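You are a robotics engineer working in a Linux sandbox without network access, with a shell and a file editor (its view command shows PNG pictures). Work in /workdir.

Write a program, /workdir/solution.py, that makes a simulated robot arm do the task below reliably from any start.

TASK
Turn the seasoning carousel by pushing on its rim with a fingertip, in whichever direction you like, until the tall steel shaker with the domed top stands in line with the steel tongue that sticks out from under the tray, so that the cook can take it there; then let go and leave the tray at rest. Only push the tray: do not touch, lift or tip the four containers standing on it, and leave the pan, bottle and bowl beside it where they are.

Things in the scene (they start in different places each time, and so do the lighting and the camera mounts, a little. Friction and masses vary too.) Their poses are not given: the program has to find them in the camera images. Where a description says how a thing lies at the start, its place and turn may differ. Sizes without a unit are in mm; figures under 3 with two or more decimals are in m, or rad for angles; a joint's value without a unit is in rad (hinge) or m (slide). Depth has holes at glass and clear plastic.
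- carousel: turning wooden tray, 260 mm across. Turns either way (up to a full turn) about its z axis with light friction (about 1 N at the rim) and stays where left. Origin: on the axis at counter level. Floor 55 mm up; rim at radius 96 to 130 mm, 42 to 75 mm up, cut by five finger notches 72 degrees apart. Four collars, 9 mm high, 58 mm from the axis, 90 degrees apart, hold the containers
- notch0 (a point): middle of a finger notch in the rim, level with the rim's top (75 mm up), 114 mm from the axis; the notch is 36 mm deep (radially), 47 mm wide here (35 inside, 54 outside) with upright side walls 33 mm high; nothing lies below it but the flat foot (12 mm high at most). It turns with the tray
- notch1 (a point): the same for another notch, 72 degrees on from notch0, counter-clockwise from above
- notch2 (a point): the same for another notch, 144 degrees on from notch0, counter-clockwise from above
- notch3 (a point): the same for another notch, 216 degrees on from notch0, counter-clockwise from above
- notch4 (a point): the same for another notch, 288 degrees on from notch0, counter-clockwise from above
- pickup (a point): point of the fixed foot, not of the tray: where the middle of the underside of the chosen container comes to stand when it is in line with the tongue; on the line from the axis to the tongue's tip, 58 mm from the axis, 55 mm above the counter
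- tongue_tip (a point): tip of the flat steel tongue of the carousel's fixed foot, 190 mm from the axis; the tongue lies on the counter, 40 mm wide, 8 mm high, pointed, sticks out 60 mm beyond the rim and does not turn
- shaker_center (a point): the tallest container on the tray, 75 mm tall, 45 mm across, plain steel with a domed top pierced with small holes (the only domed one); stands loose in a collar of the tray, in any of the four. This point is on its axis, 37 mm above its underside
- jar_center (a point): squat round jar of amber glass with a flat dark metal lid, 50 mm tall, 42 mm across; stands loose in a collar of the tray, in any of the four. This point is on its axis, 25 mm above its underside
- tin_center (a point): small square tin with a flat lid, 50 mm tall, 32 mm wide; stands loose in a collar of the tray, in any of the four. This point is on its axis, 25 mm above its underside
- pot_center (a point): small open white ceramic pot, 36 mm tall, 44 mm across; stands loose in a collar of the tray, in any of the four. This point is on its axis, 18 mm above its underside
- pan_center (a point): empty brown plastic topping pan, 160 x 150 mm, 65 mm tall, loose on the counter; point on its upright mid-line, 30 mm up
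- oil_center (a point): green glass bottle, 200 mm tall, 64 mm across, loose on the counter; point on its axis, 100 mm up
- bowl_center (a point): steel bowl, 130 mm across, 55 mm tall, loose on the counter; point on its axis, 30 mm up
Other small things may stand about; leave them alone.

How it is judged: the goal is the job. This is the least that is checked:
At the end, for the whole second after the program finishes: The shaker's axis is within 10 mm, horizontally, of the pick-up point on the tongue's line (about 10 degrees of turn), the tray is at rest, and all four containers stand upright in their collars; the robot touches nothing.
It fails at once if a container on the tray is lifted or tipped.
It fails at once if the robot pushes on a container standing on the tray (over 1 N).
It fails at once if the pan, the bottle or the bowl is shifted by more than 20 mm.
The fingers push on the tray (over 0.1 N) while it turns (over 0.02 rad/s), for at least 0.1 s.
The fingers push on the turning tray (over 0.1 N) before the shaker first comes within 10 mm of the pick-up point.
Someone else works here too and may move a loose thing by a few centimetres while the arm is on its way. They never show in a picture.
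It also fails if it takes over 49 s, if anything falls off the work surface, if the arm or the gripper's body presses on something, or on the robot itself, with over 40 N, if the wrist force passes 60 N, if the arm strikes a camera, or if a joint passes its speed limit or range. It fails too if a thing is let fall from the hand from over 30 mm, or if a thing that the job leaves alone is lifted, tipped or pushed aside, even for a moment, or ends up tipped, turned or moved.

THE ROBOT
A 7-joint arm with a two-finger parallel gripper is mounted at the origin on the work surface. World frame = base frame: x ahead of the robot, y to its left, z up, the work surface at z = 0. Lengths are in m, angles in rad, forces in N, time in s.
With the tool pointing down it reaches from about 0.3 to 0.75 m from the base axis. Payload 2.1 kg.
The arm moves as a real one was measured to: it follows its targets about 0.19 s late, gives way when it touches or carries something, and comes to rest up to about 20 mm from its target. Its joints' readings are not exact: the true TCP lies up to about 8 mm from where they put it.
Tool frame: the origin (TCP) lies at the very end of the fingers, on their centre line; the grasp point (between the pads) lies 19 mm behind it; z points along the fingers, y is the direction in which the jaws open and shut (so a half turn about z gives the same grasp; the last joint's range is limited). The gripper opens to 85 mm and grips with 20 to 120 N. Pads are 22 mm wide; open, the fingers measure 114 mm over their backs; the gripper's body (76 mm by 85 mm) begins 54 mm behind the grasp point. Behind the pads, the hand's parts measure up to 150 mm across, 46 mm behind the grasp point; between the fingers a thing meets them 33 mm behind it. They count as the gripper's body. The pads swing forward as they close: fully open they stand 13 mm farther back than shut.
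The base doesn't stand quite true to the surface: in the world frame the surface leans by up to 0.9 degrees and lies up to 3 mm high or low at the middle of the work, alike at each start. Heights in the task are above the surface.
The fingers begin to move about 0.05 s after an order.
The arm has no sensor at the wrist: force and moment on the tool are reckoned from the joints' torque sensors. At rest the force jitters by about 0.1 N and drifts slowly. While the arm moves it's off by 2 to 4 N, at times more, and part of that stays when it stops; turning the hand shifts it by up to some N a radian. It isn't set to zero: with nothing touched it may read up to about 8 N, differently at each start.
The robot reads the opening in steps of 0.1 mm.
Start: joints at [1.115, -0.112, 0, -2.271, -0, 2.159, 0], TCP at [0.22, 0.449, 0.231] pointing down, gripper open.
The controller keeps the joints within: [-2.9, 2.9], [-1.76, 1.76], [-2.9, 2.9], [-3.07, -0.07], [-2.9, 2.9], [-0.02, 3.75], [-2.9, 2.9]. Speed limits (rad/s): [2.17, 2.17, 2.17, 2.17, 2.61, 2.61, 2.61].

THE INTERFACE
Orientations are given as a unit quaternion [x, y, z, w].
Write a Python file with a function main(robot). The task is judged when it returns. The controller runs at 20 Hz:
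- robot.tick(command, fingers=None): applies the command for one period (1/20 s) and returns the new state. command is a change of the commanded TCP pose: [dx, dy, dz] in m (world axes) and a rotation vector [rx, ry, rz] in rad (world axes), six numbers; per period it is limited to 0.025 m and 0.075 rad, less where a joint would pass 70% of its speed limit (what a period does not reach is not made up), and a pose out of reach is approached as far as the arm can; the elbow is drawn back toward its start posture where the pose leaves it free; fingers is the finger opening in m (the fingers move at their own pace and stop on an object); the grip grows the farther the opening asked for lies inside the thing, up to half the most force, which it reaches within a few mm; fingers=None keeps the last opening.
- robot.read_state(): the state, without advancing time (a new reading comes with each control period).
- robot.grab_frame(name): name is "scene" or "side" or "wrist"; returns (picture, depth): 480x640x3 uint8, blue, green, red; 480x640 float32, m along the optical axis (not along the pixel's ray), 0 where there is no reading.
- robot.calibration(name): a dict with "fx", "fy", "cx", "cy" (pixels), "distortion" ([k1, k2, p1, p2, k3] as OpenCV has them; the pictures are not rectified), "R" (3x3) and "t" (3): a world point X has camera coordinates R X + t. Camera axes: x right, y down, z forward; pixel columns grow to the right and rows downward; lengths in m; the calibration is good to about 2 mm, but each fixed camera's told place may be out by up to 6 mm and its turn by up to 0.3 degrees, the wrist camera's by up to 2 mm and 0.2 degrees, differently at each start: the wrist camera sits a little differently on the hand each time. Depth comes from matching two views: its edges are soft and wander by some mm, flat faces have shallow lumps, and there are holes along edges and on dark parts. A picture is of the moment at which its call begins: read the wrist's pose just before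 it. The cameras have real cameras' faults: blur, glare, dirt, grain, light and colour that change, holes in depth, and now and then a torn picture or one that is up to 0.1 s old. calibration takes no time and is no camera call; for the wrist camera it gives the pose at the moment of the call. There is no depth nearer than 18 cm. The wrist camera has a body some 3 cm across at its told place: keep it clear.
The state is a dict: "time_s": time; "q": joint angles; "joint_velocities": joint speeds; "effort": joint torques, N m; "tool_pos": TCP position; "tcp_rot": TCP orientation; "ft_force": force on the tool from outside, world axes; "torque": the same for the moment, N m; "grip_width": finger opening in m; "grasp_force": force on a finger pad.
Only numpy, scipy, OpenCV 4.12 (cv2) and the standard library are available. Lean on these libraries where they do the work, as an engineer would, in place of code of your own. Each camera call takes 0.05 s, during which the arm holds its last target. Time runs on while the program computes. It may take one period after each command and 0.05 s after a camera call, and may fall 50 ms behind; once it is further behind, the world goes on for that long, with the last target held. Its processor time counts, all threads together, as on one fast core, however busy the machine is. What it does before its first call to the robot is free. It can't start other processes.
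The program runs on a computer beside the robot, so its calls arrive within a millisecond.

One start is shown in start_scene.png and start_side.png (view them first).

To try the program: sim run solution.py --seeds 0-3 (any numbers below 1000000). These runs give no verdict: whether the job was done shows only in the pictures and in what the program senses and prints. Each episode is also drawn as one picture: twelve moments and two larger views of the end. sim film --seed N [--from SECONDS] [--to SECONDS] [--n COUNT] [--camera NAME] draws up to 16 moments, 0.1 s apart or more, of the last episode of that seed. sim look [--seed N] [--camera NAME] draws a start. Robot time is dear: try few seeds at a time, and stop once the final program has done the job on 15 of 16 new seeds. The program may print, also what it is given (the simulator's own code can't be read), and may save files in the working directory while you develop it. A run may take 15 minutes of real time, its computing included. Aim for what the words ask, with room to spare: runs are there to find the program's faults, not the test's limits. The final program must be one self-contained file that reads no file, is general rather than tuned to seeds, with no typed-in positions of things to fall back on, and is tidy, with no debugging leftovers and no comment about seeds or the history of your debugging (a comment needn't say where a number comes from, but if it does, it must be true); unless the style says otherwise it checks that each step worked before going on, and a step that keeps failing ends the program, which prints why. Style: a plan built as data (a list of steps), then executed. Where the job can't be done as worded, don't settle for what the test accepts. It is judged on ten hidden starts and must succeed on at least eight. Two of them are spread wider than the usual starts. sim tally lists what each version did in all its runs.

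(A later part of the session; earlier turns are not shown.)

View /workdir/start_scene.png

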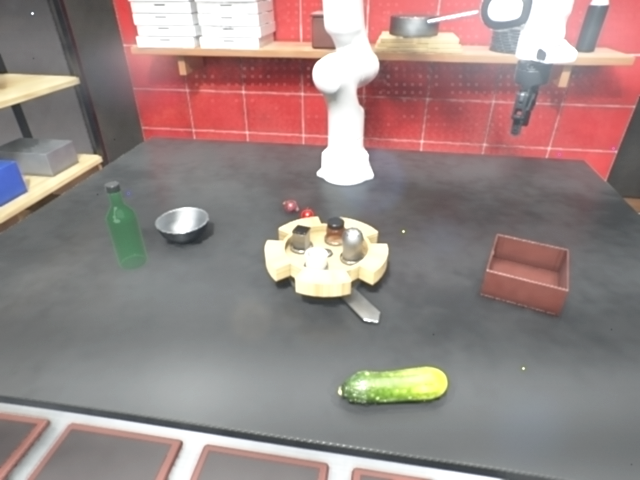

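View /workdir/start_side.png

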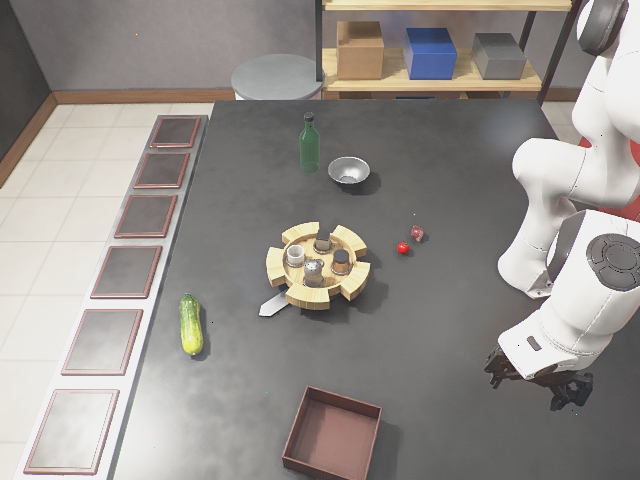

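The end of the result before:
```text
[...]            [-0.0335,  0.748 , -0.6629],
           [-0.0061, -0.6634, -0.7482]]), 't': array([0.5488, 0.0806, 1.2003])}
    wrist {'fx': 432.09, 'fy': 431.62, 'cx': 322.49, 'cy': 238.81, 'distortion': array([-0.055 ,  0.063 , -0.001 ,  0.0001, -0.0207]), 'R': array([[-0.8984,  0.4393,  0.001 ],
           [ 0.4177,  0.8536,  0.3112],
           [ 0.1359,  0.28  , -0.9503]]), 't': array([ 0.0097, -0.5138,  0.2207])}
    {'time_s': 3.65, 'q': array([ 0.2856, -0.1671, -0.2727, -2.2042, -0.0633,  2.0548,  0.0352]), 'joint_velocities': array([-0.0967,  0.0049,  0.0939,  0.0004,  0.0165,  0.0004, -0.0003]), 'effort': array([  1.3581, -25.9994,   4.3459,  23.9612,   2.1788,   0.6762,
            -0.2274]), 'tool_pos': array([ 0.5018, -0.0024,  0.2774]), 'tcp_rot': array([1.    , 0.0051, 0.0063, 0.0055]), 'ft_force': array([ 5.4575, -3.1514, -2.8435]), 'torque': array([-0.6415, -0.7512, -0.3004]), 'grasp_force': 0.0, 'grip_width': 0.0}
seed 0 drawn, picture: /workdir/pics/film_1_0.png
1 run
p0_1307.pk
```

```bash
cd /workdir; cat > vis.py <<'E'
import pickle,cv2,numpy as np,sys
def cloud(f):
    c=f['c'];d=f['d']
    K=np.array([[c['fx'],0,c['cx']],[0,c['fy'],c['cy']],[0,0,1]])
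    u,v=np.meshgrid(np.arange(640),np.arange(480))
    r=cv2.undistortPoints(np.stack([u,v],-1).reshape(-1,1,2).astype(np.float32),K,np.array(c['distortion'])).reshape(480,640,2)
    P=np.dstack([r*d[...,None],d]); return (P-c['t'])@np.array(c['R'])
def hm(f,lo=-0.01,hi=0.14):
    z=cloud(f)[...,2]; im=cv2.applyColorMap(np.clip((z-lo)/(hi-lo)*255,0,255).astype(np.uint8),cv2.COLORMAP_TURBO); im[f['d']==0]=0; return im
E
python3 -c "
from vis import *
import glob
out,log=pickle.load(open(glob.glob('data/p0*')[0],'rb'))
fs=[out[0]['scene'],out[0]['side'],out[1]['wrist']]
cv2.imwrite('m.png',np.vstack([np.hstack([f['im'] for f in fs]),np.hstack([hm(f) for f in fs])]))
np.set_printoptions(precision=4,suppress=True,linewidth=200)
for s in log[::3]: print(round(s['time_s'],2),s['tool_pos'],s['ft_force'],s['q'])
"
```

View /workdir/m.png

View /workdir/pics/film_1_0.png

```text
0.2 [0.2199 0.4485 0.2277] [ 1.185   1.2182 -2.2469] [ 1.115  -0.1035  0.     -2.27   -0.      2.1592 -0.    ]
0.35 [0.2202 0.4484 0.2277] [ 0.5628  0.8799 -2.073 ] [ 1.115  -0.1036 -0.0007 -2.2699 -0.      2.1592 -0.    ]
0.5 [0.2243 0.4462 0.2276] [ 0.4033  1.6785 -2.6559] [ 1.1137 -0.1036 -0.009  -2.2702 -0.      2.1592 -0.    ]
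0.65 [0.2355 0.4369 0.2266] [ 0.5011  3.0435 -1.9693] [ 1.1    -0.1095 -0.0243 -2.2788 -0.      2.1592  0.    ]
0.8 [0.2521 0.418  0.2273] [ 1.1292  2.3853 -3.0676] [ 1.0725 -0.1338 -0.0462 -2.304  -0.0001  2.1592  0.0004]
0.95 [0.2725 0.3912 0.2306] [ 1.2838  2.045  -2.6068] [ 1.0348 -0.1747 -0.0738 -2.3398 -0.0067  2.1583  0.0065]
1.1 [0.2945 0.3574 0.2354] [ 2.2513  2.0484 -3.0016] [ 0.9877 -0.2229 -0.1054 -2.3768 -0.0203  2.1489  0.0165]
1.25 [0.3178 0.3192 0.2408] [ 2.7752  0.5072 -1.8681] [ 0.931  -0.2697 -0.1402 -2.4081 -0.0377  2.1353  0.0256]
1.4 [0.3422 0.2783 0.2461] [ 3.1483  1.9931 -2.4933] [ 0.8661 -0.3081 -0.1772 -2.4291 -0.0566  2.121   0.0317]
1.55 [0.3667 0.2362 0.2513] [ 4.0214  0.946  -2.9592] [ 0.7962 -0.3335 -0.2149 -2.4368 -0.0747  2.1075  0.0347]
1.7 [0.3898 0.1941 0.2547] [ 4.053  -0.4545 -2.2242] [ 0.7244 -0.3459 -0.2516 -2.4367 -0.0891  2.1014  0.0352]
1.85 [0.41   0.1531 0.2572] [ 5.6823 -1.1648 -2.9049] [ 0.655  -0.3476 -0.2857 -2.429  -0.0989  2.0982  0.0352]
2.0 [0.4289 0.1154 0.2636] [ 4.2149 -0.8257 -3.3539] [ 0.5915 -0.3417 -0.316  -2.4053 -0.102   2.0897  0.0352]
2.15 [0.4479 0.0811 0.2697] [ 4.9555 -1.2512 -2.0084] [ 0.5344 -0.3187 -0.3405 -2.367  -0.102   2.0813  0.0352]
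2.3 [0.4658 0.0504 0.2734] [ 5.435  -1.6119 -2.4646] [ 0.4844 -0.282  -0.3579 -2.3221 -0.102   2.0747  0.0352]
2.45 [0.4811 0.025  0.2755] [ 5.8286 -2.4428 -2.3421] [ 0.4413 -0.2414 -0.3669 -2.2775 -0.1002  2.0686  0.0352]
2.6 [0.4925 0.0078 0.2766] [ 6.0782 -3.2738 -3.1153] [ 0.4061 -0.2057 -0.3679 -2.2398 -0.0909  2.0628  0.0352]
2.75 [ 0.4995 -0.0021  0.2768] [ 5.9729 -3.6473 -2.112 ] [ 0.3846 -0.1813 -0.3674 -2.2148 -0.0827  2.0585  0.0352]
2.9 [ 0.5019 -0.0042  0.2764] [ 6.3396 -3.285  -2.5043] [ 0.3676 -0.1708 -0.3553 -2.2054 -0.0775  2.0565  0.0352]
3.05 [ 0.5021 -0.0028  0.2766] [ 7.2924 -2.6758 -3.1685] [ 0.3505 -0.1687 -0.3362 -2.2041 -0.0739  2.0557  0.0352]
3.2 [ 0.502  -0.0021  0.277 ] [ 6.6598 -3.5705 -2.9493] [ 0.3334 -0.1687 -0.3184 -2.2041 -0.0711  2.0551  0.0352]
3.35 [ 0.5019 -0.0023  0.2773] [ 6.191  -3.5149 -2.3452] [ 0.3165 -0.1685 -0.3025 -2.2041 -0.0684  2.0548  0.0352]
3.5 [ 0.5018 -0.0024  0.2774] [ 5.4067 -2.9654 -2.2115] [ 0.3006 -0.1679 -0.2873 -2.2041 -0.0658  2.0548  0.0352]
3.65 [ 0.5018 -0.0024  0.2774] [ 5.4575 -3.1514 -2.8435] [ 0.2856 -0.1671 -0.2727 -2.2042 -0.0633  2.0548  0.0352]
```

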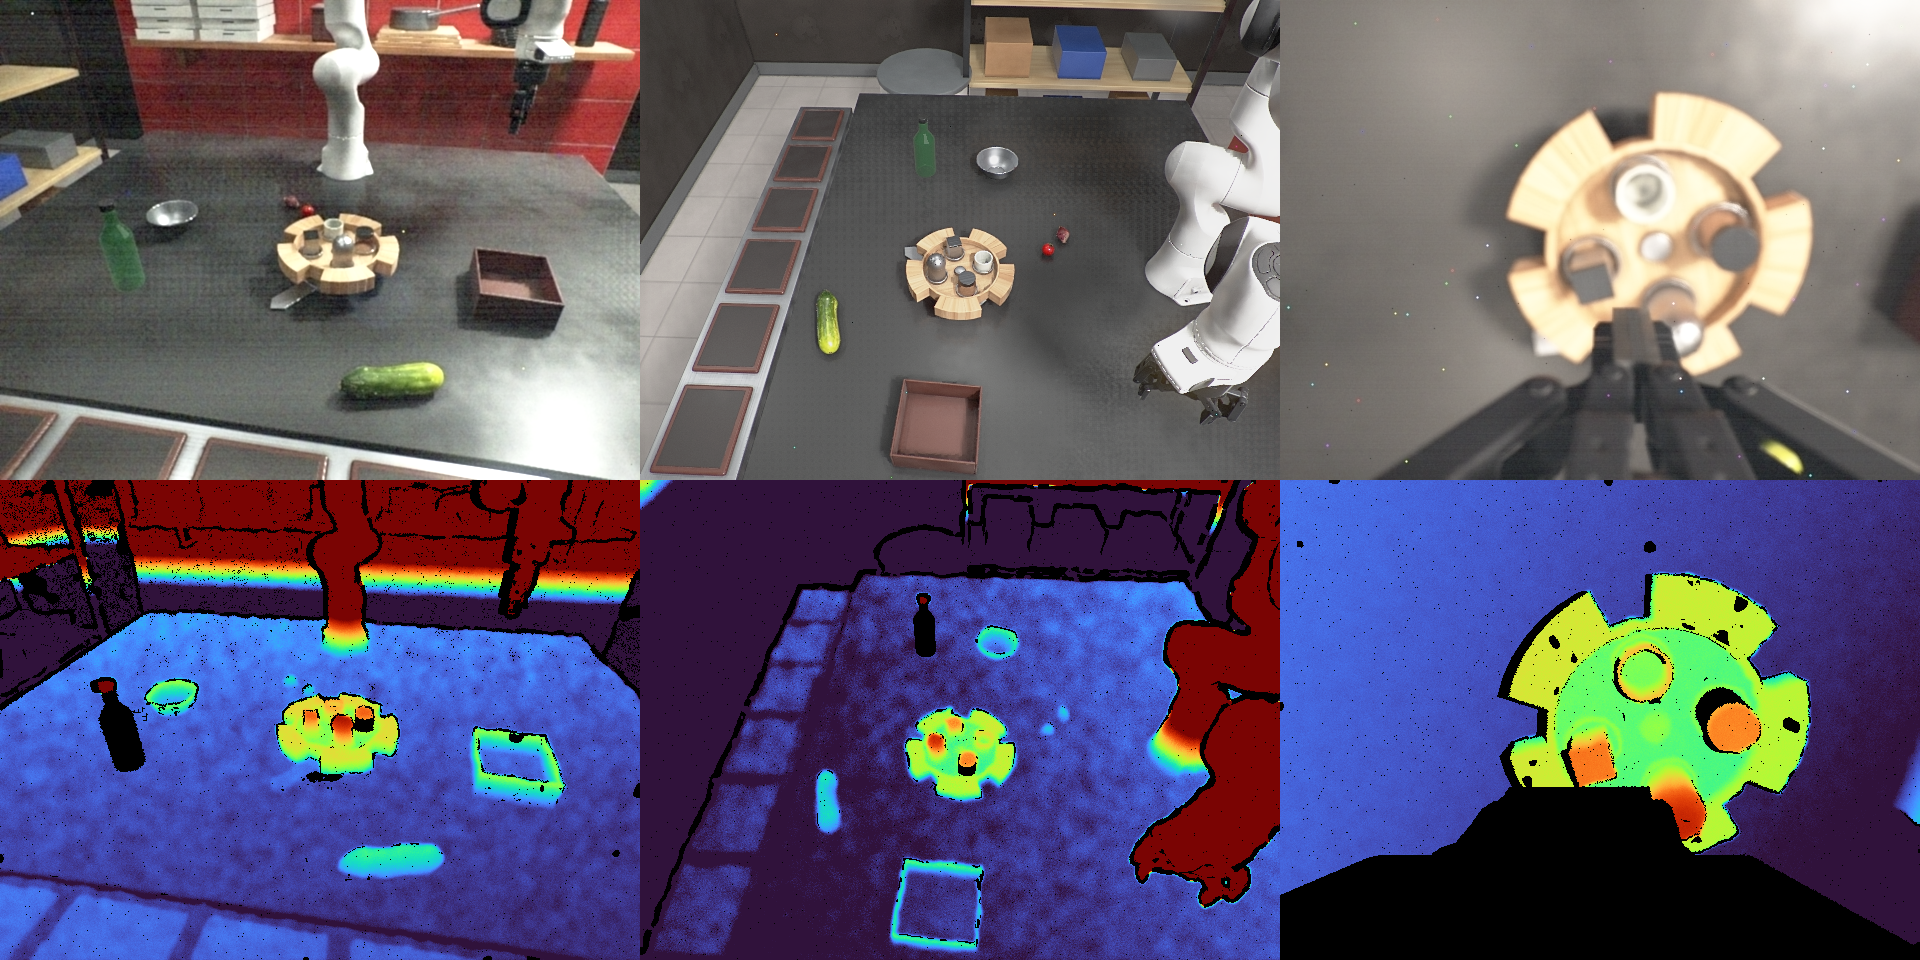

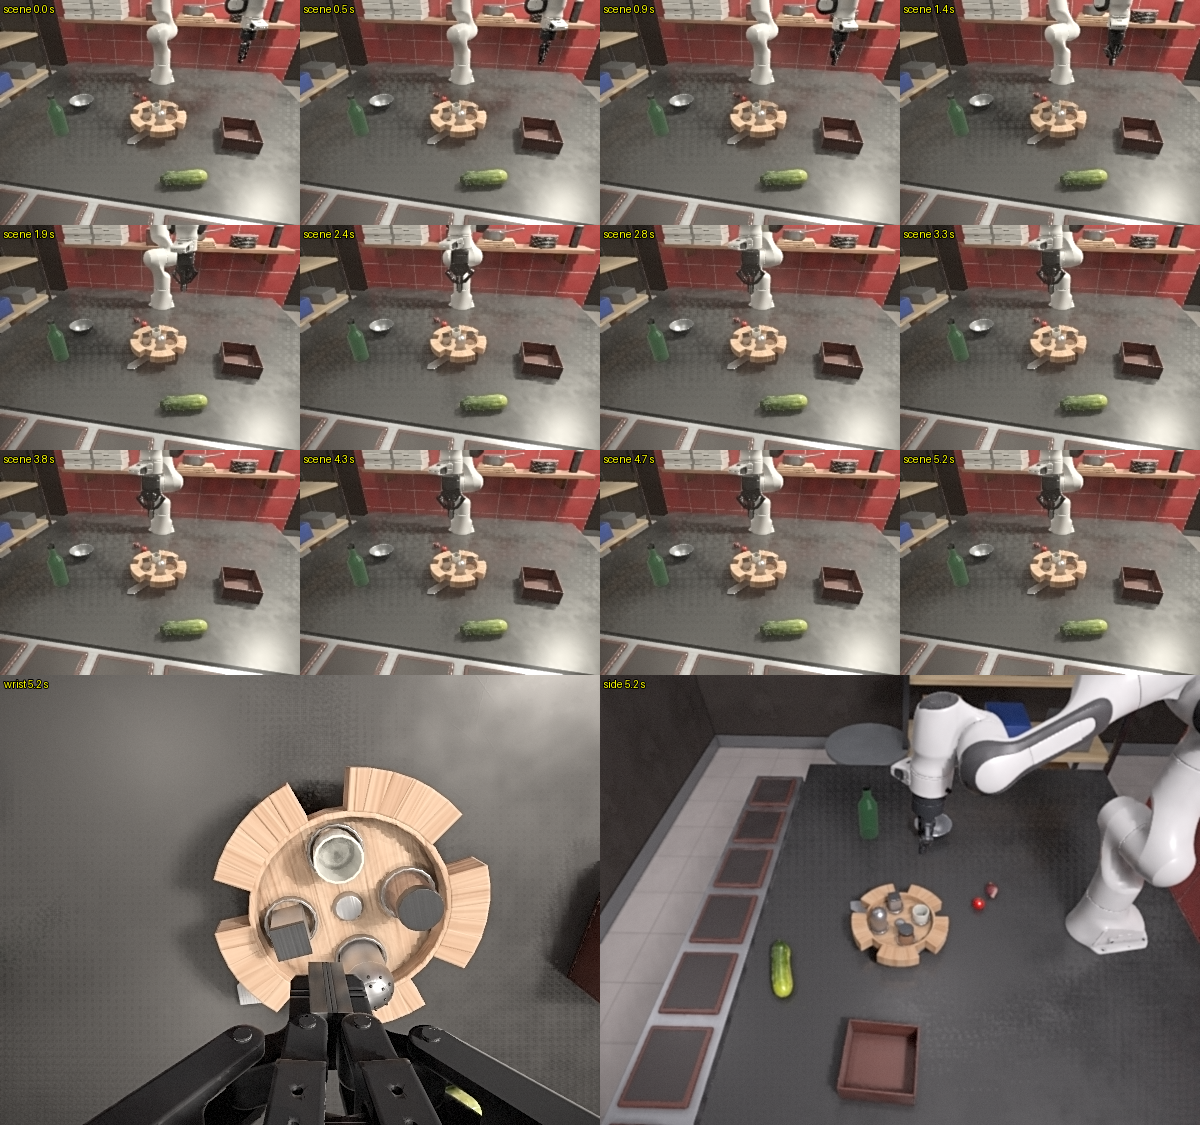

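```bash
cd /workdir; mkdir -p fx; cat > probe2.py <<'E'
import numpy as np, pickle, os
def main(robot):
    o=[]
    for n in ['scene','side']*3:
        c=robot.calibration(n); im,d=robot.grab_frame(n); o.append(dict(n=n,c=c,im=im,d=d))
    f=f'fx/{len(os.listdir("fx")):02d}_{os.getpid()}.pk'; print(f)
    pickle.dump(o,open(f,'wb'))
E
sim run probe2.py --seeds 1-8 | grep -v peaks
cat > t1.py <<'E'
from vis import *
import glob
def ortho(f,z,cx=0.55,cy=0,half=0.33,res=0.002):
    g=np.arange(-half,half,res); X,Y=np.meshgrid(cx+g,cy-g)
    P=np.stack([X,Y,X*0+z],-1).reshape(-1,3); c=f['c']
    K=np.array([[c['fx'],0,c['cx']],[0,c['fy'],c['cy']],[0,0,1]])
    uv=cv2.projectPoints(P,cv2.Rodrigues(np.array(c['R']))[0],np.array(c['t']),K,np.array(c['distortion']))[0].reshape(len(g),len(g),2).astype(np.float32)
    return uv
rows=[]
for p in sorted(glob.glob('fx/*'))[:8]:
    o=pickle.load(open(p,'rb')); r=[]
    uv=ortho(o[0],0.008); r.append(cv2.remap(o[0]['im'],uv,None,1))
    for k in (0,1):
        uv=ortho(o[k],0.008)
        f=dict(o[k]); f['d']=np.median([o[k+2*i]['d'] for i in range(3)],0)
        r.append(cv2.remap(hm(f,-0.012,0.025),uv,None,1))
    rows.append(np.hstack(r))
cv2.imwrite('m.png',np.hstack([np.vstack(rows[:4]),np.vstack(rows[4:])]))
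E
python3 t1.py
```

View /workdir/m.png

```text
seed 1: ran (1.6 s)
  printed:
    fx/03_2331.pk
seed 2: ran (1.6 s)
  printed:
    fx/02_2335.pk
seed 3: ran (1.6 s)
  printed:
    fx/00_2333.pk
seed 4: ran (1.6 s)
  printed:
    fx/01_2336.pk
seed 5: ran (1.6 s)
  printed:
    fx/04_3597.pk
seed 6: ran (1.6 s)
  printed:
    fx/05_3600.pk
seed 7: ran (1.6 s)
  printed:
    fx/06_3603.pk
seed 8: ran (1.6 s)
  printed:
    fx/07_3606.pk
8 run
```

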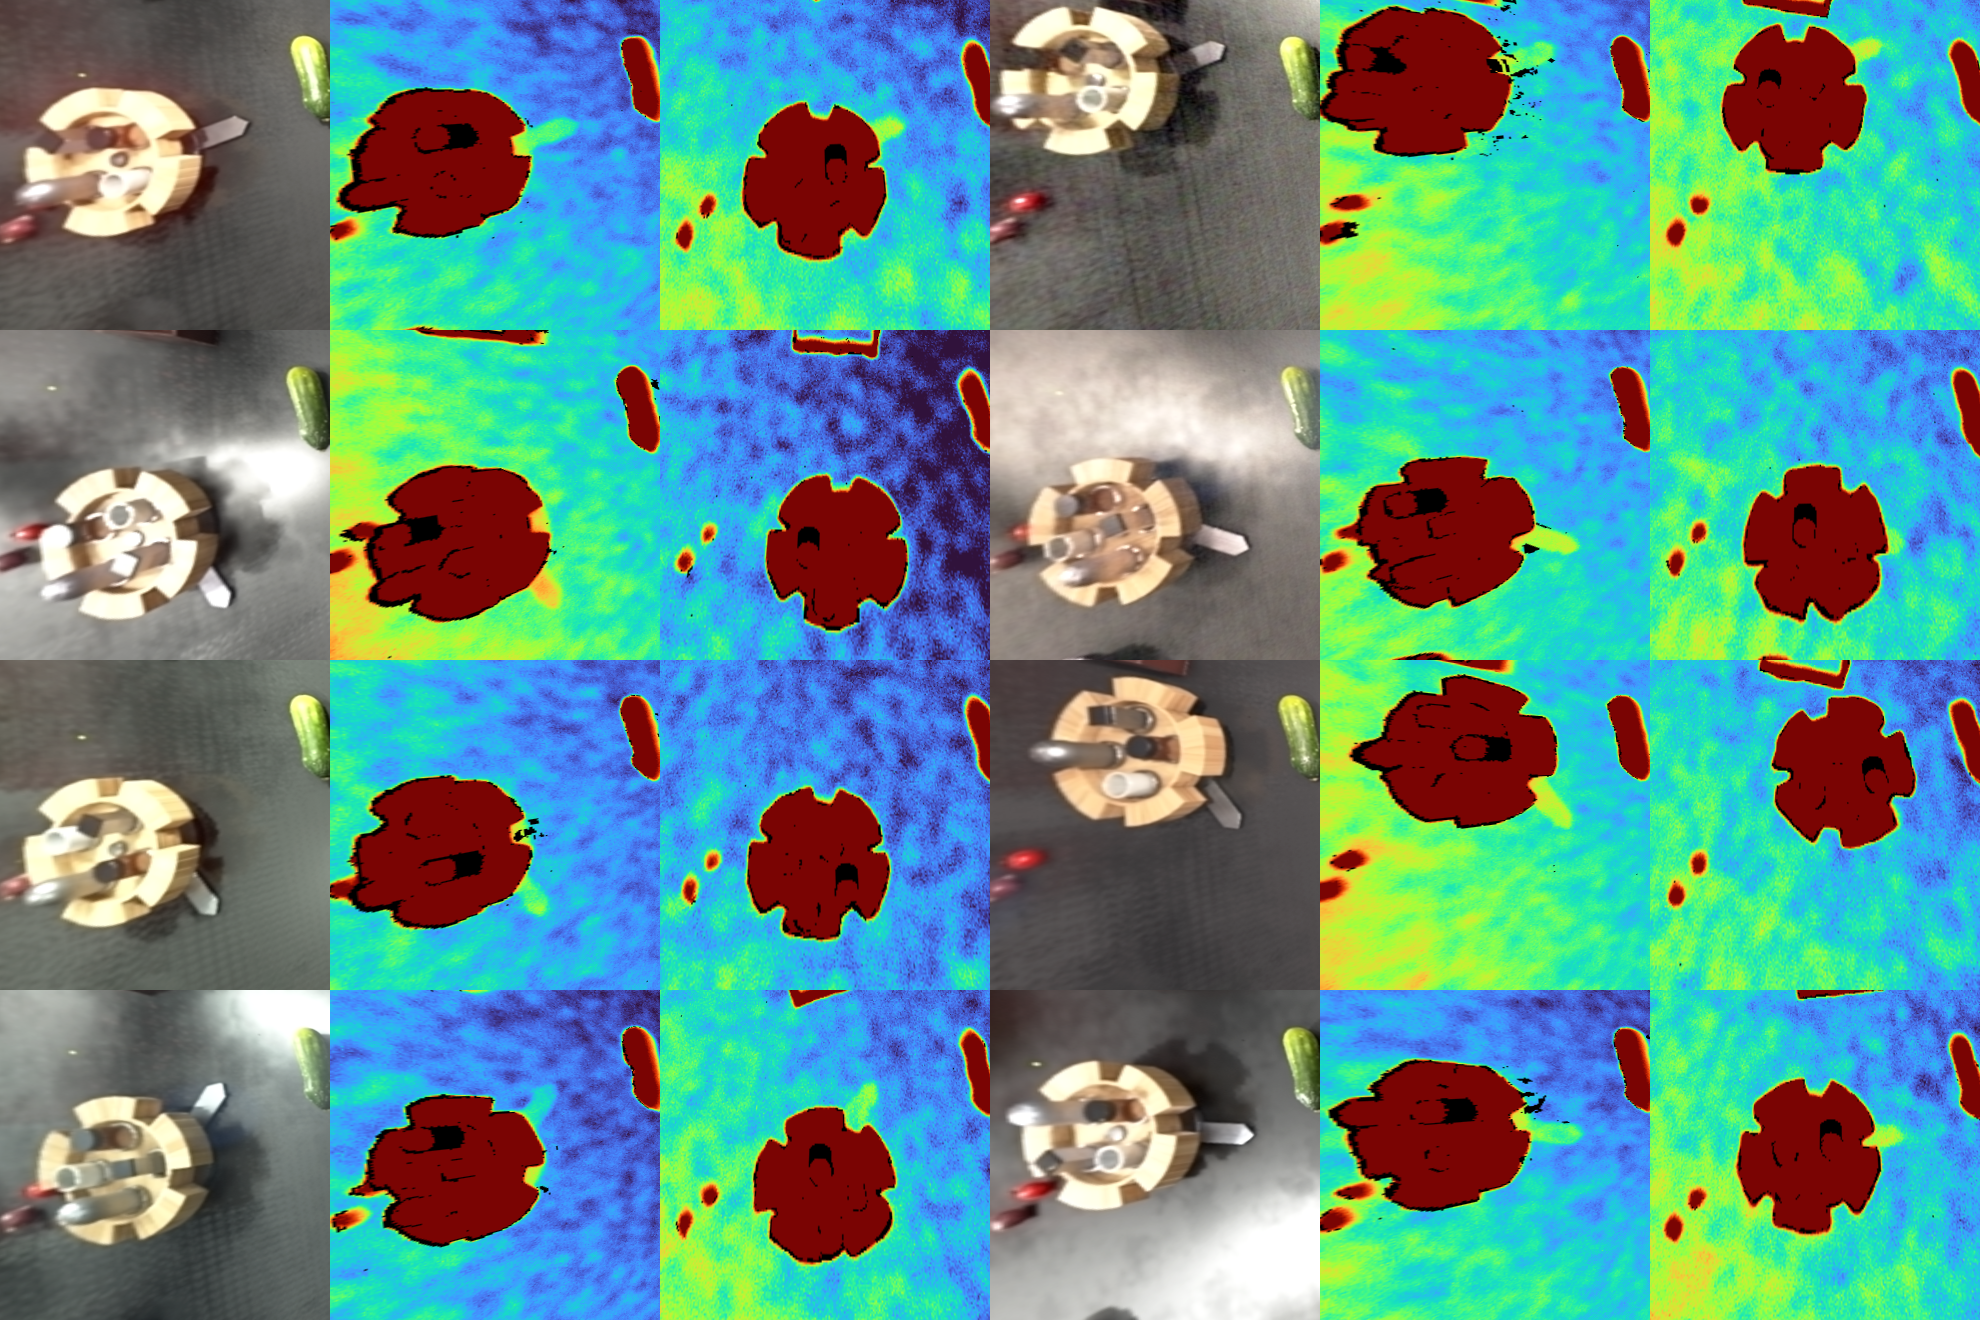

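```bash
cd /workdir; cat > solution.py <<'E'
"""Turn the seasoning carousel until the domed shaker is in line with the tongue.

The fixed cameras find the carousel roughly. The wrist camera then measures the axis, the
notches, the shaker and the tongue from above. The shut fingers go into one notch and push its
side wall along an arc. The result is measured again, and corrected if need be.
"""
from collections import deque, namedtuple

import cv2
import numpy as np
from scipy import ndimage, optimize
from scipy.spatial.transform import Rotation

# The carousel (m, rad); heights are above the counter.
RIM_TOP, RIM_INNER, RIM_OUTER = 0.075, 0.096, 0.130
NOTCH_PITCH = 2 * np.pi / 5
NOTCH_HALF_ANGLE = np.radians(11.8)
COLLAR_RADIUS = 0.058
SHAKER_TOP, SHAKER_RADIUS = 0.130, 0.0225
TONGUE_TIP, TONGUE_HALF_WIDTH, TONGUE_TOP, TONGUE_POINT = 0.190, 0.020, 0.008, 0.020

# The hand and its path.
FINGER_HALF_WIDTH, FINGER_HALF_THICKNESS = 0.011, 0.008
PUSH_RADIUS, PUSH_HEIGHT = 0.120, 0.057
HOVER_HEIGHT, SURVEY_HEIGHT = 0.160, 0.330
CAMERA_OFFSET = 0.081            # the wrist camera sits this far along the tool's -x
REACH = (0.32, 0.73)
WRIST_TURN = 2.5                 # largest yaw of the hand from the arm's bearing
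PERIOD, LAG_PERIODS = 0.05, 4

# The job.
GOOD_ENOUGH = np.radians(2.5)
MAX_PUSHES = 4
TIME_LIMIT, PUSH_DURATION = 49.0, 12.0

Step = namedtuple("Step", "name action args tries", defaults=((), 1))
Push = namedtuple("Push", "notch turn")
Survey = namedtuple("Survey", "counter axis notch shaker tongue")


class StepFailed(Exception):
    """A step did not do what it was meant to."""


def require(condition, reason):
    if not condition:
        raise StepFailed(reason)


def wrap(angle, period=2 * np.pi):
    return (angle + period / 2) % period - period / 2


def unit(angle):
    return np.stack([np.cos(angle), np.sin(angle)], axis=-1)


def bearing(xy):
    return np.arctan2(xy[..., 1], xy[..., 0])


def length(vectors):
    return np.linalg.norm(vectors, axis=-1)


# ---------------------------------------------------------------- perception

class Counter:
    """The counter's plane. Levelled coordinates are (x, y of the foot point, height)."""

    def __init__(self, points):
        points = points[np.abs(points[:, 2]) < 0.03][::7]
        require(len(points) > 300, "too little of the counter is in view")
        design = np.c_[points[:, :2], np.ones(len(points))]
        plane = np.array([0.0, 0.0, np.median(points[:, 2])])
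        for band in (0.015, 0.008, 0.005, 0.004):
            near = np.abs(design @ plane - points[:, 2]) < band
            plane = np.linalg.lstsq(design[near], points[near, 2], rcond=None)[0]
        self.slope, self.offset = plane[:2], plane[2]

    def level(self, points):
        height = points[..., 2:] - points[..., :2] @ self.slope[:, None] - self.offset
        return np.concatenate([points[..., :2] + height * self.slope, height], axis=-1)

    def to_world(self, xy, height):
        xy = xy - height * self.slope
        return np.append(xy, xy @ self.slope + self.offset + height)


class View:
    """One depth picture as levelled points, cut to a disc of the work surface."""

    def __init__(self, points, eye, centre, radius):
        points = points[length(points[:, :2] - centre) < radius]
        self.counter = Counter(points)
        self.points = self.counter.level(points)
        self.eye = self.counter.level(eye)


class Cameras:
    def __init__(self, robot):
        self.robot = robot
        self.rays = {}

    def view(self, name, centre, radius):
        cal = self.robot.calibration(name)
        depth = self.robot.grab_frame(name)[1].ravel()
        if name not in self.rays:
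            matrix = np.array([[cal["fx"], 0, cal["cx"]], [0, cal["fy"], cal["cy"]], [0, 0, 1]])
            pixels = np.mgrid[:640, :480].T.reshape(-1, 1, 2).astype(np.float32)
            flat = cv2.undistortPoints(pixels, matrix, np.asarray(cal["distortion"]))[:, 0]
            self.rays[name] = np.c_[flat, np.ones(len(flat))]
        rotation = np.asarray(cal["R"])
        eye = -rotation.T @ cal["t"]
        seen = depth > 0
        points = (self.rays[name][seen] * depth[seen, None]) @ rotation + eye
        return View(points, eye, centre, radius)


def find_axis(views):
    """Rough place of the axis: a ring at the rim's height with free room around it."""
    cell, half = 0.004, 225
    points = np.vstack([view.points for view in views])
    points = points[np.abs(points[:, 2] - RIM_TOP) < 0.009]
    edges = (np.arange(-half, half + 2) - 0.5) * cell
    filled = np.histogram2d(points[:, 0], points[:, 1], (edges, edges))[0] > 0
    radius = np.hypot(*np.mgrid[-42:43, -42:43]) * cell
    ring = (radius > RIM_INNER) & (radius < RIM_OUTER)
    around = (radius > RIM_OUTER + 0.006) & (radius < RIM_OUTER + 0.035)
    kernel = ring / ring.sum() - around / around.sum()
    score = cv2.filter2D(filled.astype(np.float32), -1, kernel, borderType=cv2.BORDER_CONSTANT)
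    require(score.max() > 0.3, "no carousel in the fixed cameras' pictures")
    return (np.array(np.unravel_index(score.argmax(), score.shape)) - half) * cell


def rim_samples(view, axis):
    """Where sight lines cross the rim's level near the rim, and whether they end there."""
    points = view.points
    radius = length(points[:, :2] - axis)
    on_rim = (radius > RIM_INNER) & (radius < RIM_OUTER) & (np.abs(points[:, 2] - RIM_TOP) < 0.01)
    require(on_rim.sum() > 500, "the rim is not in view")
    top = np.median(points[on_rim, 2])
    points = points[points[:, 2] < top + 0.006][::3]
    share = (view.eye[2] - top) / (view.eye[2] - points[:, 2:])
    xy = view.eye[:2] + share * (points[:, :2] - view.eye[:2])
    radius = length(xy - axis)
    near = (radius > RIM_INNER + 0.006) & (radius < RIM_OUTER + 0.02)
    return xy[near], points[near, 2] > top - 0.005


def fit_tray(view, axis, notch=None):
    """Fit the notched outline. Returns the axis and a notch's bearing (kept as it is if given)."""
    def inside(xy, pose):
        radius = length(xy - pose[:2])
        from_notch = np.abs(wrap(bearing(xy - pose[:2]) - pose[2], NOTCH_PITCH))
        return np.minimum(RIM_OUTER - radius, (from_notch - NOTCH_HALF_ANGLE) * radius)

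    free = 3 if notch is None else 2
    xy, solid = rim_samples(view, axis)
    if notch is None:
        trials = np.linspace(0, NOTCH_PITCH, 24, endpoint=False)
        notch = max(trials, key=lambda a: np.sum((inside(xy, np.r_[axis, a]) > 0) == solid))
    pose = np.r_[axis, notch]
    for softness in (0.006, 0.002):
        def misfit(values):
            return np.tanh(inside(xy, np.r_[values, pose[free:]]) / softness) - (2 * solid - 1)
        pose[:free] = optimize.least_squares(misfit, pose[:free], x_scale="jac", max_nfev=12).x
        xy, solid = rim_samples(view, pose[:2])
    agreement = np.mean((inside(xy, pose) > 0) == solid)
    require(agreement > 0.88, f"the tray's outline fits poorly ({agreement:.0%})")
    return pose[:2], pose[2]


def find_shaker(view, axis):
    """Bearing of the shaker, from a sphere fitted to the only top that high on the tray."""
    points = view.points
    dome = points[(length(points[:, :2] - axis) < RIM_INNER)
                  & (np.abs(points[:, 2] - SHAKER_TOP + 0.003) < 0.013)]
    require(len(dome) > 80, "the shaker's dome is not in view")
    guess = np.append(np.median(dome[:, :2], axis=0), SHAKER_TOP - SHAKER_RADIUS)
    centre = optimize.least_squares(lambda c: length(dome - c) - SHAKER_RADIUS, guess,
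                                    loss="cauchy", f_scale=0.001).x
    offset = centre[:2] - axis
    require(abs(length(offset) - COLLAR_RADIUS) < 0.009, "the dome is not over a collar")
    return bearing(offset)


def tongue_distance(xy, direction):
    """Signed distance into the tongue's outline, for points given from the axis."""
    along, across = xy @ unit(direction), np.abs(xy @ unit(direction + np.pi / 2))
    slant = np.hypot(TONGUE_POINT, TONGUE_HALF_WIDTH)
    into_point = ((TONGUE_TIP - along) * TONGUE_HALF_WIDTH - across * TONGUE_POINT) / slant
    return np.minimum(np.minimum(TONGUE_HALF_WIDTH - across, into_point), along)


def low_ring(view, axis):
    """The points at about counter level just outside the rim, given from the axis."""
    points = view.points - np.append(axis, 0)
    radius = length(points[:, :2])
    return points[(radius > RIM_OUTER - 0.005) & (radius < TONGUE_TIP + 0.01)
                  & (np.abs(points[:, 2]) < 2 * TONGUE_TOP)]


def tongue_ridge(points, directions):
    """For each direction, how far a tongue lying there stands above the lower of its flanks."""
    ridge = np.zeros(len(directions))
    bearings = bearing(points)
    for i, direction in enumerate(directions):
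        side = wrap(bearings - direction)
        near, side = points[np.abs(side) < 0.4], side[np.abs(side) < 0.4]
        depth = tongue_distance(near[:, :2], direction)
        flank = (depth < -0.005) & (depth > -0.03)
        parts = [near[part, 2] for part in (depth > 0.002, flank & (side > 0), flank & (side < 0))]
        if min(map(len, parts)) > 25:
            top, left, right = map(np.mean, parts)
            ridge[i] = top - max(left, right)
    return ridge


def guess_tongue(views, axis):
    """Directions in which to look for the tongue, likeliest first."""
    directions = np.radians(np.arange(0, 360, 3))
    ridge = sum(tongue_ridge(low_ring(view, axis), directions) for view in views)
    best = directions[ndimage.gaussian_filter1d(ridge, 1, mode="wrap").argmax()]
    return [best + np.radians(turn) for turn in (0, 120, -120)]


def find_tongue(view, axis):
    """Bearing of the tongue, from its outline in the wrist camera's depth."""
    points = low_ring(view, axis)
    directions = np.radians(np.arange(0, 360, 3))
    ridge = tongue_ridge(points[::2], directions)
    require(ridge.max() > 0.5 * TONGUE_TOP, "the tongue is not in view")
    direction = directions[ridge.argmax()]
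    points = points[np.abs(wrap(bearing(points) - direction)) < 0.3]

    def misfit(values):
        raised = 0.5 + 0.5 * np.tanh(tongue_distance(points[:, :2], values[0]) / 0.003)
        return values[1] + values[2] * raised - points[:, 2]
    fit = optimize.least_squares(misfit, [direction, 0, TONGUE_TOP], x_scale="jac",
                                 loss="soft_l1", f_scale=0.002)
    return fit.x[0]


def measure(view, axis):
    axis, notch = fit_tray(view, axis)
    return Survey(view.counter, axis, notch, find_shaker(view, axis), find_tongue(view, axis))


# ---------------------------------------------------------------- motion

def pointing_down(yaw):
    return Rotation.from_euler("xz", [np.pi, yaw])


def ease(duration):
    """Shares of a move, one per period, that start and end at rest."""
    count = max(int(np.ceil(duration / PERIOD)), 4)
    return 0.5 - 0.5 * np.cos(np.pi * np.arange(1, count + 1) / count)


class Arm:
    """Follows poses (x, y, z, yaw) with the shut fingers pointing down.

    The arm sags and sticks, so its error from the pose asked for one lag ago is integrated.
    """
    GAIN = 0.12
    MAX_TRIM = np.array([0.03] * 3 + [0.12] * 3)

    def __init__(self, robot):
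        self.robot = robot
        self.state = robot.read_state()
        tool_x = Rotation.from_quat(self.state["tcp_rot"]).apply([1, 0, 0])
        self.goal = np.append(self.state["tool_pos"], bearing(tool_x))
        self.asked = deque([self.goal] * LAG_PERIODS, maxlen=LAG_PERIODS)
        self.trim = np.zeros(6)

    def error(self, pose):
        turn = pointing_down(pose[3]) * Rotation.from_quat(self.state["tcp_rot"]).inv()
        return np.r_[pose[:3] - self.state["tool_pos"], turn.as_rotvec()]

    def tick(self, pose):
        trim = self.trim + self.GAIN * self.error(self.asked[0])
        trim = np.clip(trim, -self.MAX_TRIM, self.MAX_TRIM)
        step = pose - self.goal
        self.state = self.robot.tick(np.r_[step[:3], 0, 0, step[3]] + trim - self.trim, 0.0)
        self.goal, self.trim = pose, trim
        self.asked.append(pose)

    def follow(self, path, tolerance, force_limit=25.0):
        """Run along the path and settle at its end; stop if something resists."""
        force = np.array(self.state["ft_force"])

        def guarded_tick(pose):
            self.tick(pose)
            load = length(self.state["ft_force"] - force)
            require(load < force_limit, f"the hand met {load:.0f} N")

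        for pose in path:
            guarded_tick(pose)
        for waited in range(24):
            guarded_tick(self.goal)
            miss = length(self.error(self.goal)[:3])
            if waited >= LAG_PERIODS and miss < tolerance:
                break
        require(miss < tolerance + 0.004, f"the hand stopped {miss * 1000:.0f} mm off its target")

    def move(self, pose, speed=0.25, tolerance=0.003, force_limit=25.0):
        start, change = self.goal, pose - self.goal
        duration = max(length(change[:3]) / speed, abs(change[3]) / 0.85)
        self.follow([start + share * change for share in ease(duration)], tolerance, force_limit)

    def hold(self, periods):
        for _ in range(periods):
            self.state = self.robot.tick(np.zeros(6))


# ---------------------------------------------------------------- the job

def choose_push(survey, tall_things):
    """The notch and the way round that keep the hand well in reach and clear of everything."""
    short = wrap(survey.tongue - survey.shaker)
    options = []
    for turn in (short, short - np.sign(short) * 2 * np.pi):
        for notch in survey.notch + NOTCH_PITCH * np.arange(5):
            near_side = bearing(survey.axis) + np.pi
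            notch = near_side + wrap(notch + turn / 2 - near_side) - turn / 2
            angles = notch + np.linspace(0, turn, 25)
            tips = survey.axis + PUSH_RADIUS * unit(angles)
            reach = length(tips)
            wrist = np.abs(angles - np.pi - bearing(tips)).max()
            from_shaker = abs(wrap(notch - survey.shaker))
            cameras = tips + CAMERA_OFFSET * unit(angles)
            room = length(cameras[:, None] - tall_things).min(initial=1.0)
            if (REACH[0] < reach.min() and reach.max() < REACH[1] and wrist < WRIST_TURN
                    and from_shaker > np.radians(35) and room > 0.06):
                cost = (abs(turn) + 5 * np.abs(reach - 0.5).max() + 0.2 * wrist
                        + 4 * max(np.radians(55) - from_shaker, 0) + 20 * max(0.13 - room, 0))
                options.append((cost, Push(notch, turn)))
    require(options, "no notch can be pushed safely")
    return min(options)[1]


class Job:
    def __init__(self, robot):
        self.robot = robot
        self.arm = Arm(robot)
        self.cameras = Cameras(robot)
        self.counter = self.axis = self.tall_things = self.survey = None
        self.tongue_guesses = deque()

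    def misalignment(self):
        return wrap(self.survey.tongue - self.survey.shaker)

    def rim_pose(self, angle, height):
        """Fingertips over the rim, flat to the notch's walls, the camera on the outside."""
        xy = self.axis + PUSH_RADIUS * unit(angle)
        return np.append(self.counter.to_world(xy, height), angle - np.pi)

    def locate(self):
        """Find the carousel, its tongue and tall things beside it with the fixed cameras."""
        middle = np.array([np.mean(REACH), 0.0])
        views = [self.cameras.view(name, middle, 0.5) for name in ("scene", "side")]
        self.axis, self.counter = find_axis(views), views[0].counter
        self.tongue_guesses = deque(guess_tongue(views, self.axis))
        points = np.vstack([view.points for view in views])
        radius = length(points[:, :2] - self.axis)
        tall = ((points[:, 2] > 0.12) & (points[:, 2] < 0.22)
                & (radius > RIM_OUTER + 0.02) & (radius < 0.35))
        self.tall_things = points[tall, :2]

    def look(self):
        """Measure from above, with the tongue across the picture where no finger hides it."""
        direction = self.tongue_guesses[0]
        self.tongue_guesses.rotate(-1)
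        ahead = bearing(self.axis)
        yaws = ahead + wrap(direction + np.array([0.5, -0.5]) * np.pi - ahead)
        yaw = min(yaws[np.abs(yaws - ahead) < WRIST_TURN], key=lambda y: abs(y - self.arm.goal[3]))
        xy = self.axis + 0.06 * unit(direction) + 0.02 * unit(yaw)
        xy *= min(1.0, (REACH[1] - 0.04) / length(xy))
        self.arm.move(np.append(self.counter.to_world(xy, SURVEY_HEIGHT), yaw), tolerance=0.006)
        self.arm.hold(4)
        first, second = (measure(self.cameras.view("wrist", self.axis, 0.3), self.axis)
                         for _ in range(2))
        change = wrap(np.array([first.shaker - second.shaker, first.tongue - second.tongue,
                                wrap(first.notch - second.notch, NOTCH_PITCH)]))
        self.tongue_guesses.appendleft(second.tongue)
        require(np.abs(change).max() < GOOD_ENOUGH, "two pictures in a row disagree")
        self.survey, self.axis, self.counter = second, second.axis, second.counter

    def enter_notch(self, notch):
        """Hover over the notch, take aim again from close by, and lower the fingertips."""
        self.rise()
        self.arm.move(self.rim_pose(notch, HOVER_HEIGHT))
        self.arm.hold(3)
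        view = self.cameras.view("wrist", self.axis, 0.35)
        axis = fit_tray(view, self.axis, notch)[0]
        require(length(axis - self.survey.axis) < 0.015, "the notch is not where it was seen")
        self.axis, self.counter = axis, view.counter
        self.arm.move(self.rim_pose(notch, RIM_TOP + 0.02), speed=0.12, tolerance=0.002)
        self.arm.move(self.rim_pose(notch, PUSH_HEIGHT), speed=0.06, force_limit=10.0)

    def swing(self, start, end, tolerance):
        duration = 0.4 + abs(end - start) / 0.5
        self.arm.follow([self.rim_pose(start + share * (end - start), PUSH_HEIGHT)
                         for share in ease(duration)], tolerance)

    def rise(self):
        """Go straight up to the hovering height, if below it."""
        pose = self.arm.goal.copy()
        height = self.counter.to_world(pose[:2], HOVER_HEIGHT)[2]
        if pose[2] < height - 0.01:
            pose[2] = height
            self.arm.move(pose, speed=0.12, tolerance=0.01, force_limit=np.inf)

    def opening_plan(self):
        return [Step("find the carousel", self.locate, tries=3),
                Step("measure the carousel", self.look, tries=4)]

    def push_plan(self):
        notch, turn = choose_push(self.survey, self.tall_things)
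        play = NOTCH_HALF_ANGLE - FINGER_HALF_THICKNESS / (PUSH_RADIUS - FINGER_HALF_WIDTH)
        centred = notch + turn
        pushed = centred + np.sign(turn) * play
        return [Step("put the fingertips in a notch", self.enter_notch, (notch,), tries=3),
                Step("push the tray round", self.swing, (notch, pushed, 0.0015)),
                Step("back off the notch's wall", self.swing, (pushed, centred, 0.004)),
                Step("lift out of the notch", self.rise, tries=2),
                Step("measure the result", self.look, tries=4)]


def execute(plan):
    for step in plan:
        for attempt in range(1, step.tries + 1):
            try:
                step.action(*step.args)
                break
            except StepFailed as failure:
                print(f"{step.name}, try {attempt} of {step.tries}: {failure}")
        else:
            raise StepFailed(f"could not {step.name}")


def main(robot):
    job = Job(robot)
    try:
        execute(job.opening_plan())
        pushes = 0
        while abs(job.misalignment()) > GOOD_ENOUGH:
            off = f"the shaker is {np.degrees(job.misalignment()):.1f} degrees from the tongue"
            require(pushes < MAX_PUSHES, f"{off} after {pushes} pushes")
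            require(robot.read_state()["time_s"] < TIME_LIMIT - PUSH_DURATION,
                    f"{off} and there is no time for another push")
            print(f"Pushing: {off}")
            execute(job.push_plan())
            pushes += 1
        print(f"Done: the shaker is {np.degrees(job.misalignment()):.1f} degrees from the tongue")
    except StepFailed as failure:
        print(f"Stopped: {failure}")
        if job.counter is not None:
            job.rise()
E
cat > t2.py <<'E'
import pickle,glob,time,numpy as np,cv2
from solution import *
class Fake:
    def __init__(s,f): s.f=f
    def calibration(s,n): return s.f['c']
    def grab_frame(s,n): return s.f['im'],s.f['d']
def V(f,c,r): return Cameras(Fake(f)).view('x',np.array(c),r)
if __name__=='__main__':
  np.set_printoptions(precision=4,suppress=True,linewidth=200)
  for p in sorted(glob.glob('fx/*')):
    o=pickle.load(open(p,'rb'))
    for k in (0,2):
        t=time.process_time()
        vs=[V(f,[.525,0],.5) for f in o[k:k+2]]; a=find_axis(vs); g=guess_tongue(vs,a)
        d=np.radians(np.arange(0,360,3)); r=sum(tongue_ridge(low_ring(v,a),d) for v in vs)
        print(p,a,np.degrees(wrap(g[0])).round(),r.max().round(4),r[abs(wrap(d-g[0]))>.4].max().round(4),vs[0].counter.slope,vs[1].counter.slope,round(time.process_time()-t,2))
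  out,log=pickle.load(open(glob.glob('data/p0*')[0],'rb'))
  vs=[V(out[0][n],[.525,0],.5) for n in('scene','side')]; a=find_axis(vs); print(a)
  for f in (out[1]['wrist'],out[2]['wrist']):
    v=V(f,a,.3); t=time.process_time(); ax,n=fit_tray(v,a); print(ax,np.degrees(n),np.degrees(find_shaker(v,ax)),v.counter.slope,v.counter.offset,time.process_time()-t)
  P=v.points; r=length(P[:,:2]-ax); an=np.degrees(wrap(bearing(P[:,:2]-ax)-n,NOTCH_PITCH))
  im=np.zeros((800,1600,3),np.uint8)
  col=cv2.applyColorMap(np.clip(P[:,2]/.14*255,0,255).astype(np.uint8),cv2.COLORMAP_TURBO)[:,0]
  m=(r<.15)&(P[:,2]>.069)&(P[:,2]<.082); im[(799-r[m]*5000).astype(int),(400+an[m]*10).astype(int)]=col[m]
  for rr in (.096,.13): cv2.line(im,(0,int(799-rr*5000)),(800,int(799-rr*5000)),(255,255,255))
  for aa in (-118,118): cv2.line(im,(400+aa,0),(400+aa,800),(255,255,255))
  m=(r<.15)&(P[:,2]>0); im[(799-P[m,2]*5000).astype(int),(800+r[m]*5000).astype(int)]=col[m]
  for h in (.055,.075,.105,.13): cv2.line(im,(800,int(799-h*5000)),(1600,int(799-h*5000)),(99,99,99))
  cv2.imwrite('m.png',cv2.dilate(im,np.ones((2,2))))
E
OMP_NUM_THREADS=1 OPENBLAS_NUM_THREADS=1 python3 t2.py
```

View /workdir/m.png

```text
fx/00_2333.pk [0.532 0.02 ] 21.0 0.0133 0.0029 [-0.0109 -0.0114] [-0.0112 -0.0139] 0.34
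fx/00_2333.pk [0.532 0.02 ] 21.0 0.0156 0.0034 [-0.0108 -0.0108] [-0.0111 -0.0136] 0.33
fx/01_2336.pk [ 0.572 -0.068] -57.0 0.0067 0.0029 [-0.015  -0.0088] [-0.0145 -0.0053] 0.32
fx/01_2336.pk [ 0.572 -0.068] -57.0 0.0085 0.003 [-0.0147 -0.0086] [-0.0144 -0.0062] 0.32
fx/02_2335.pk [ 0.532 -0.032] -54.0 0.0071 0.002 [-0.0118 -0.0043] [-0.0067 -0.0067] 0.32
fx/02_2335.pk [ 0.532 -0.032] -54.0 0.0054 0.0032 [-0.0115 -0.0039] [-0.0068 -0.0069] 0.31
fx/03_2331.pk [ 0.552 -0.012] 57.0 0.0125 0.0056 [-0.011  -0.0067] [-0.014  -0.0094] 0.32
fx/03_2331.pk [ 0.552 -0.016] 60.0 0.0106 0.0045 [-0.0105 -0.0065] [-0.0135 -0.0095] 0.33
fx/04_3597.pk [0.512 0.168] 24.0 0.015 0.005 [-0.0144 -0.011 ] [-0.0117 -0.006 ] 0.34
fx/04_3597.pk [0.512 0.168] 24.0 0.0125 0.0058 [-0.0144 -0.0113] [-0.0116 -0.0064] 0.33
fx/05_3600.pk [ 0.552 -0.048] -21.0 0.0137 0.0043 [-0.0098 -0.0097] [-0.0089 -0.0091] 0.32
fx/05_3600.pk [ 0.552 -0.048] -18.0 0.0121 0.0046 [-0.0106 -0.0101] [-0.0092 -0.0092] 0.32
fx/06_3603.pk [0.6   0.144] -54.0 0.0063 0.0054 [-0.0156 -0.0081] [-0.0117 -0.0097] 0.35
fx/06_3603.pk [0.6  0.14] -51.0 0.0097 0.0047 [-0.0156 -0.0082] [-0.0114 -0.0092] 0.35
fx/07_3606.pk [0.544 0.048] -3.0 0.0144 0.003 [-0.0101 -0.0132] [-0.0138 -0.0113] 0.33
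fx/07_3606.pk [0.544 0.048] -3.0 0.0115 0.0029 [-0.0095 -0.0135] [-0.0134 -0.0111] 0.32
[0.548 0.044]
[0.5509 0.0303] 51.21785795418803 16.614413003303643 [-0.017  -0.0281] 0.008431126895311366 0.16952075000000022
[0.5508 0.0301] 51.15578384848807 16.379878703062143 [-0.0171 -0.0282] 0.008507259357286974 0.1606292610000004
```

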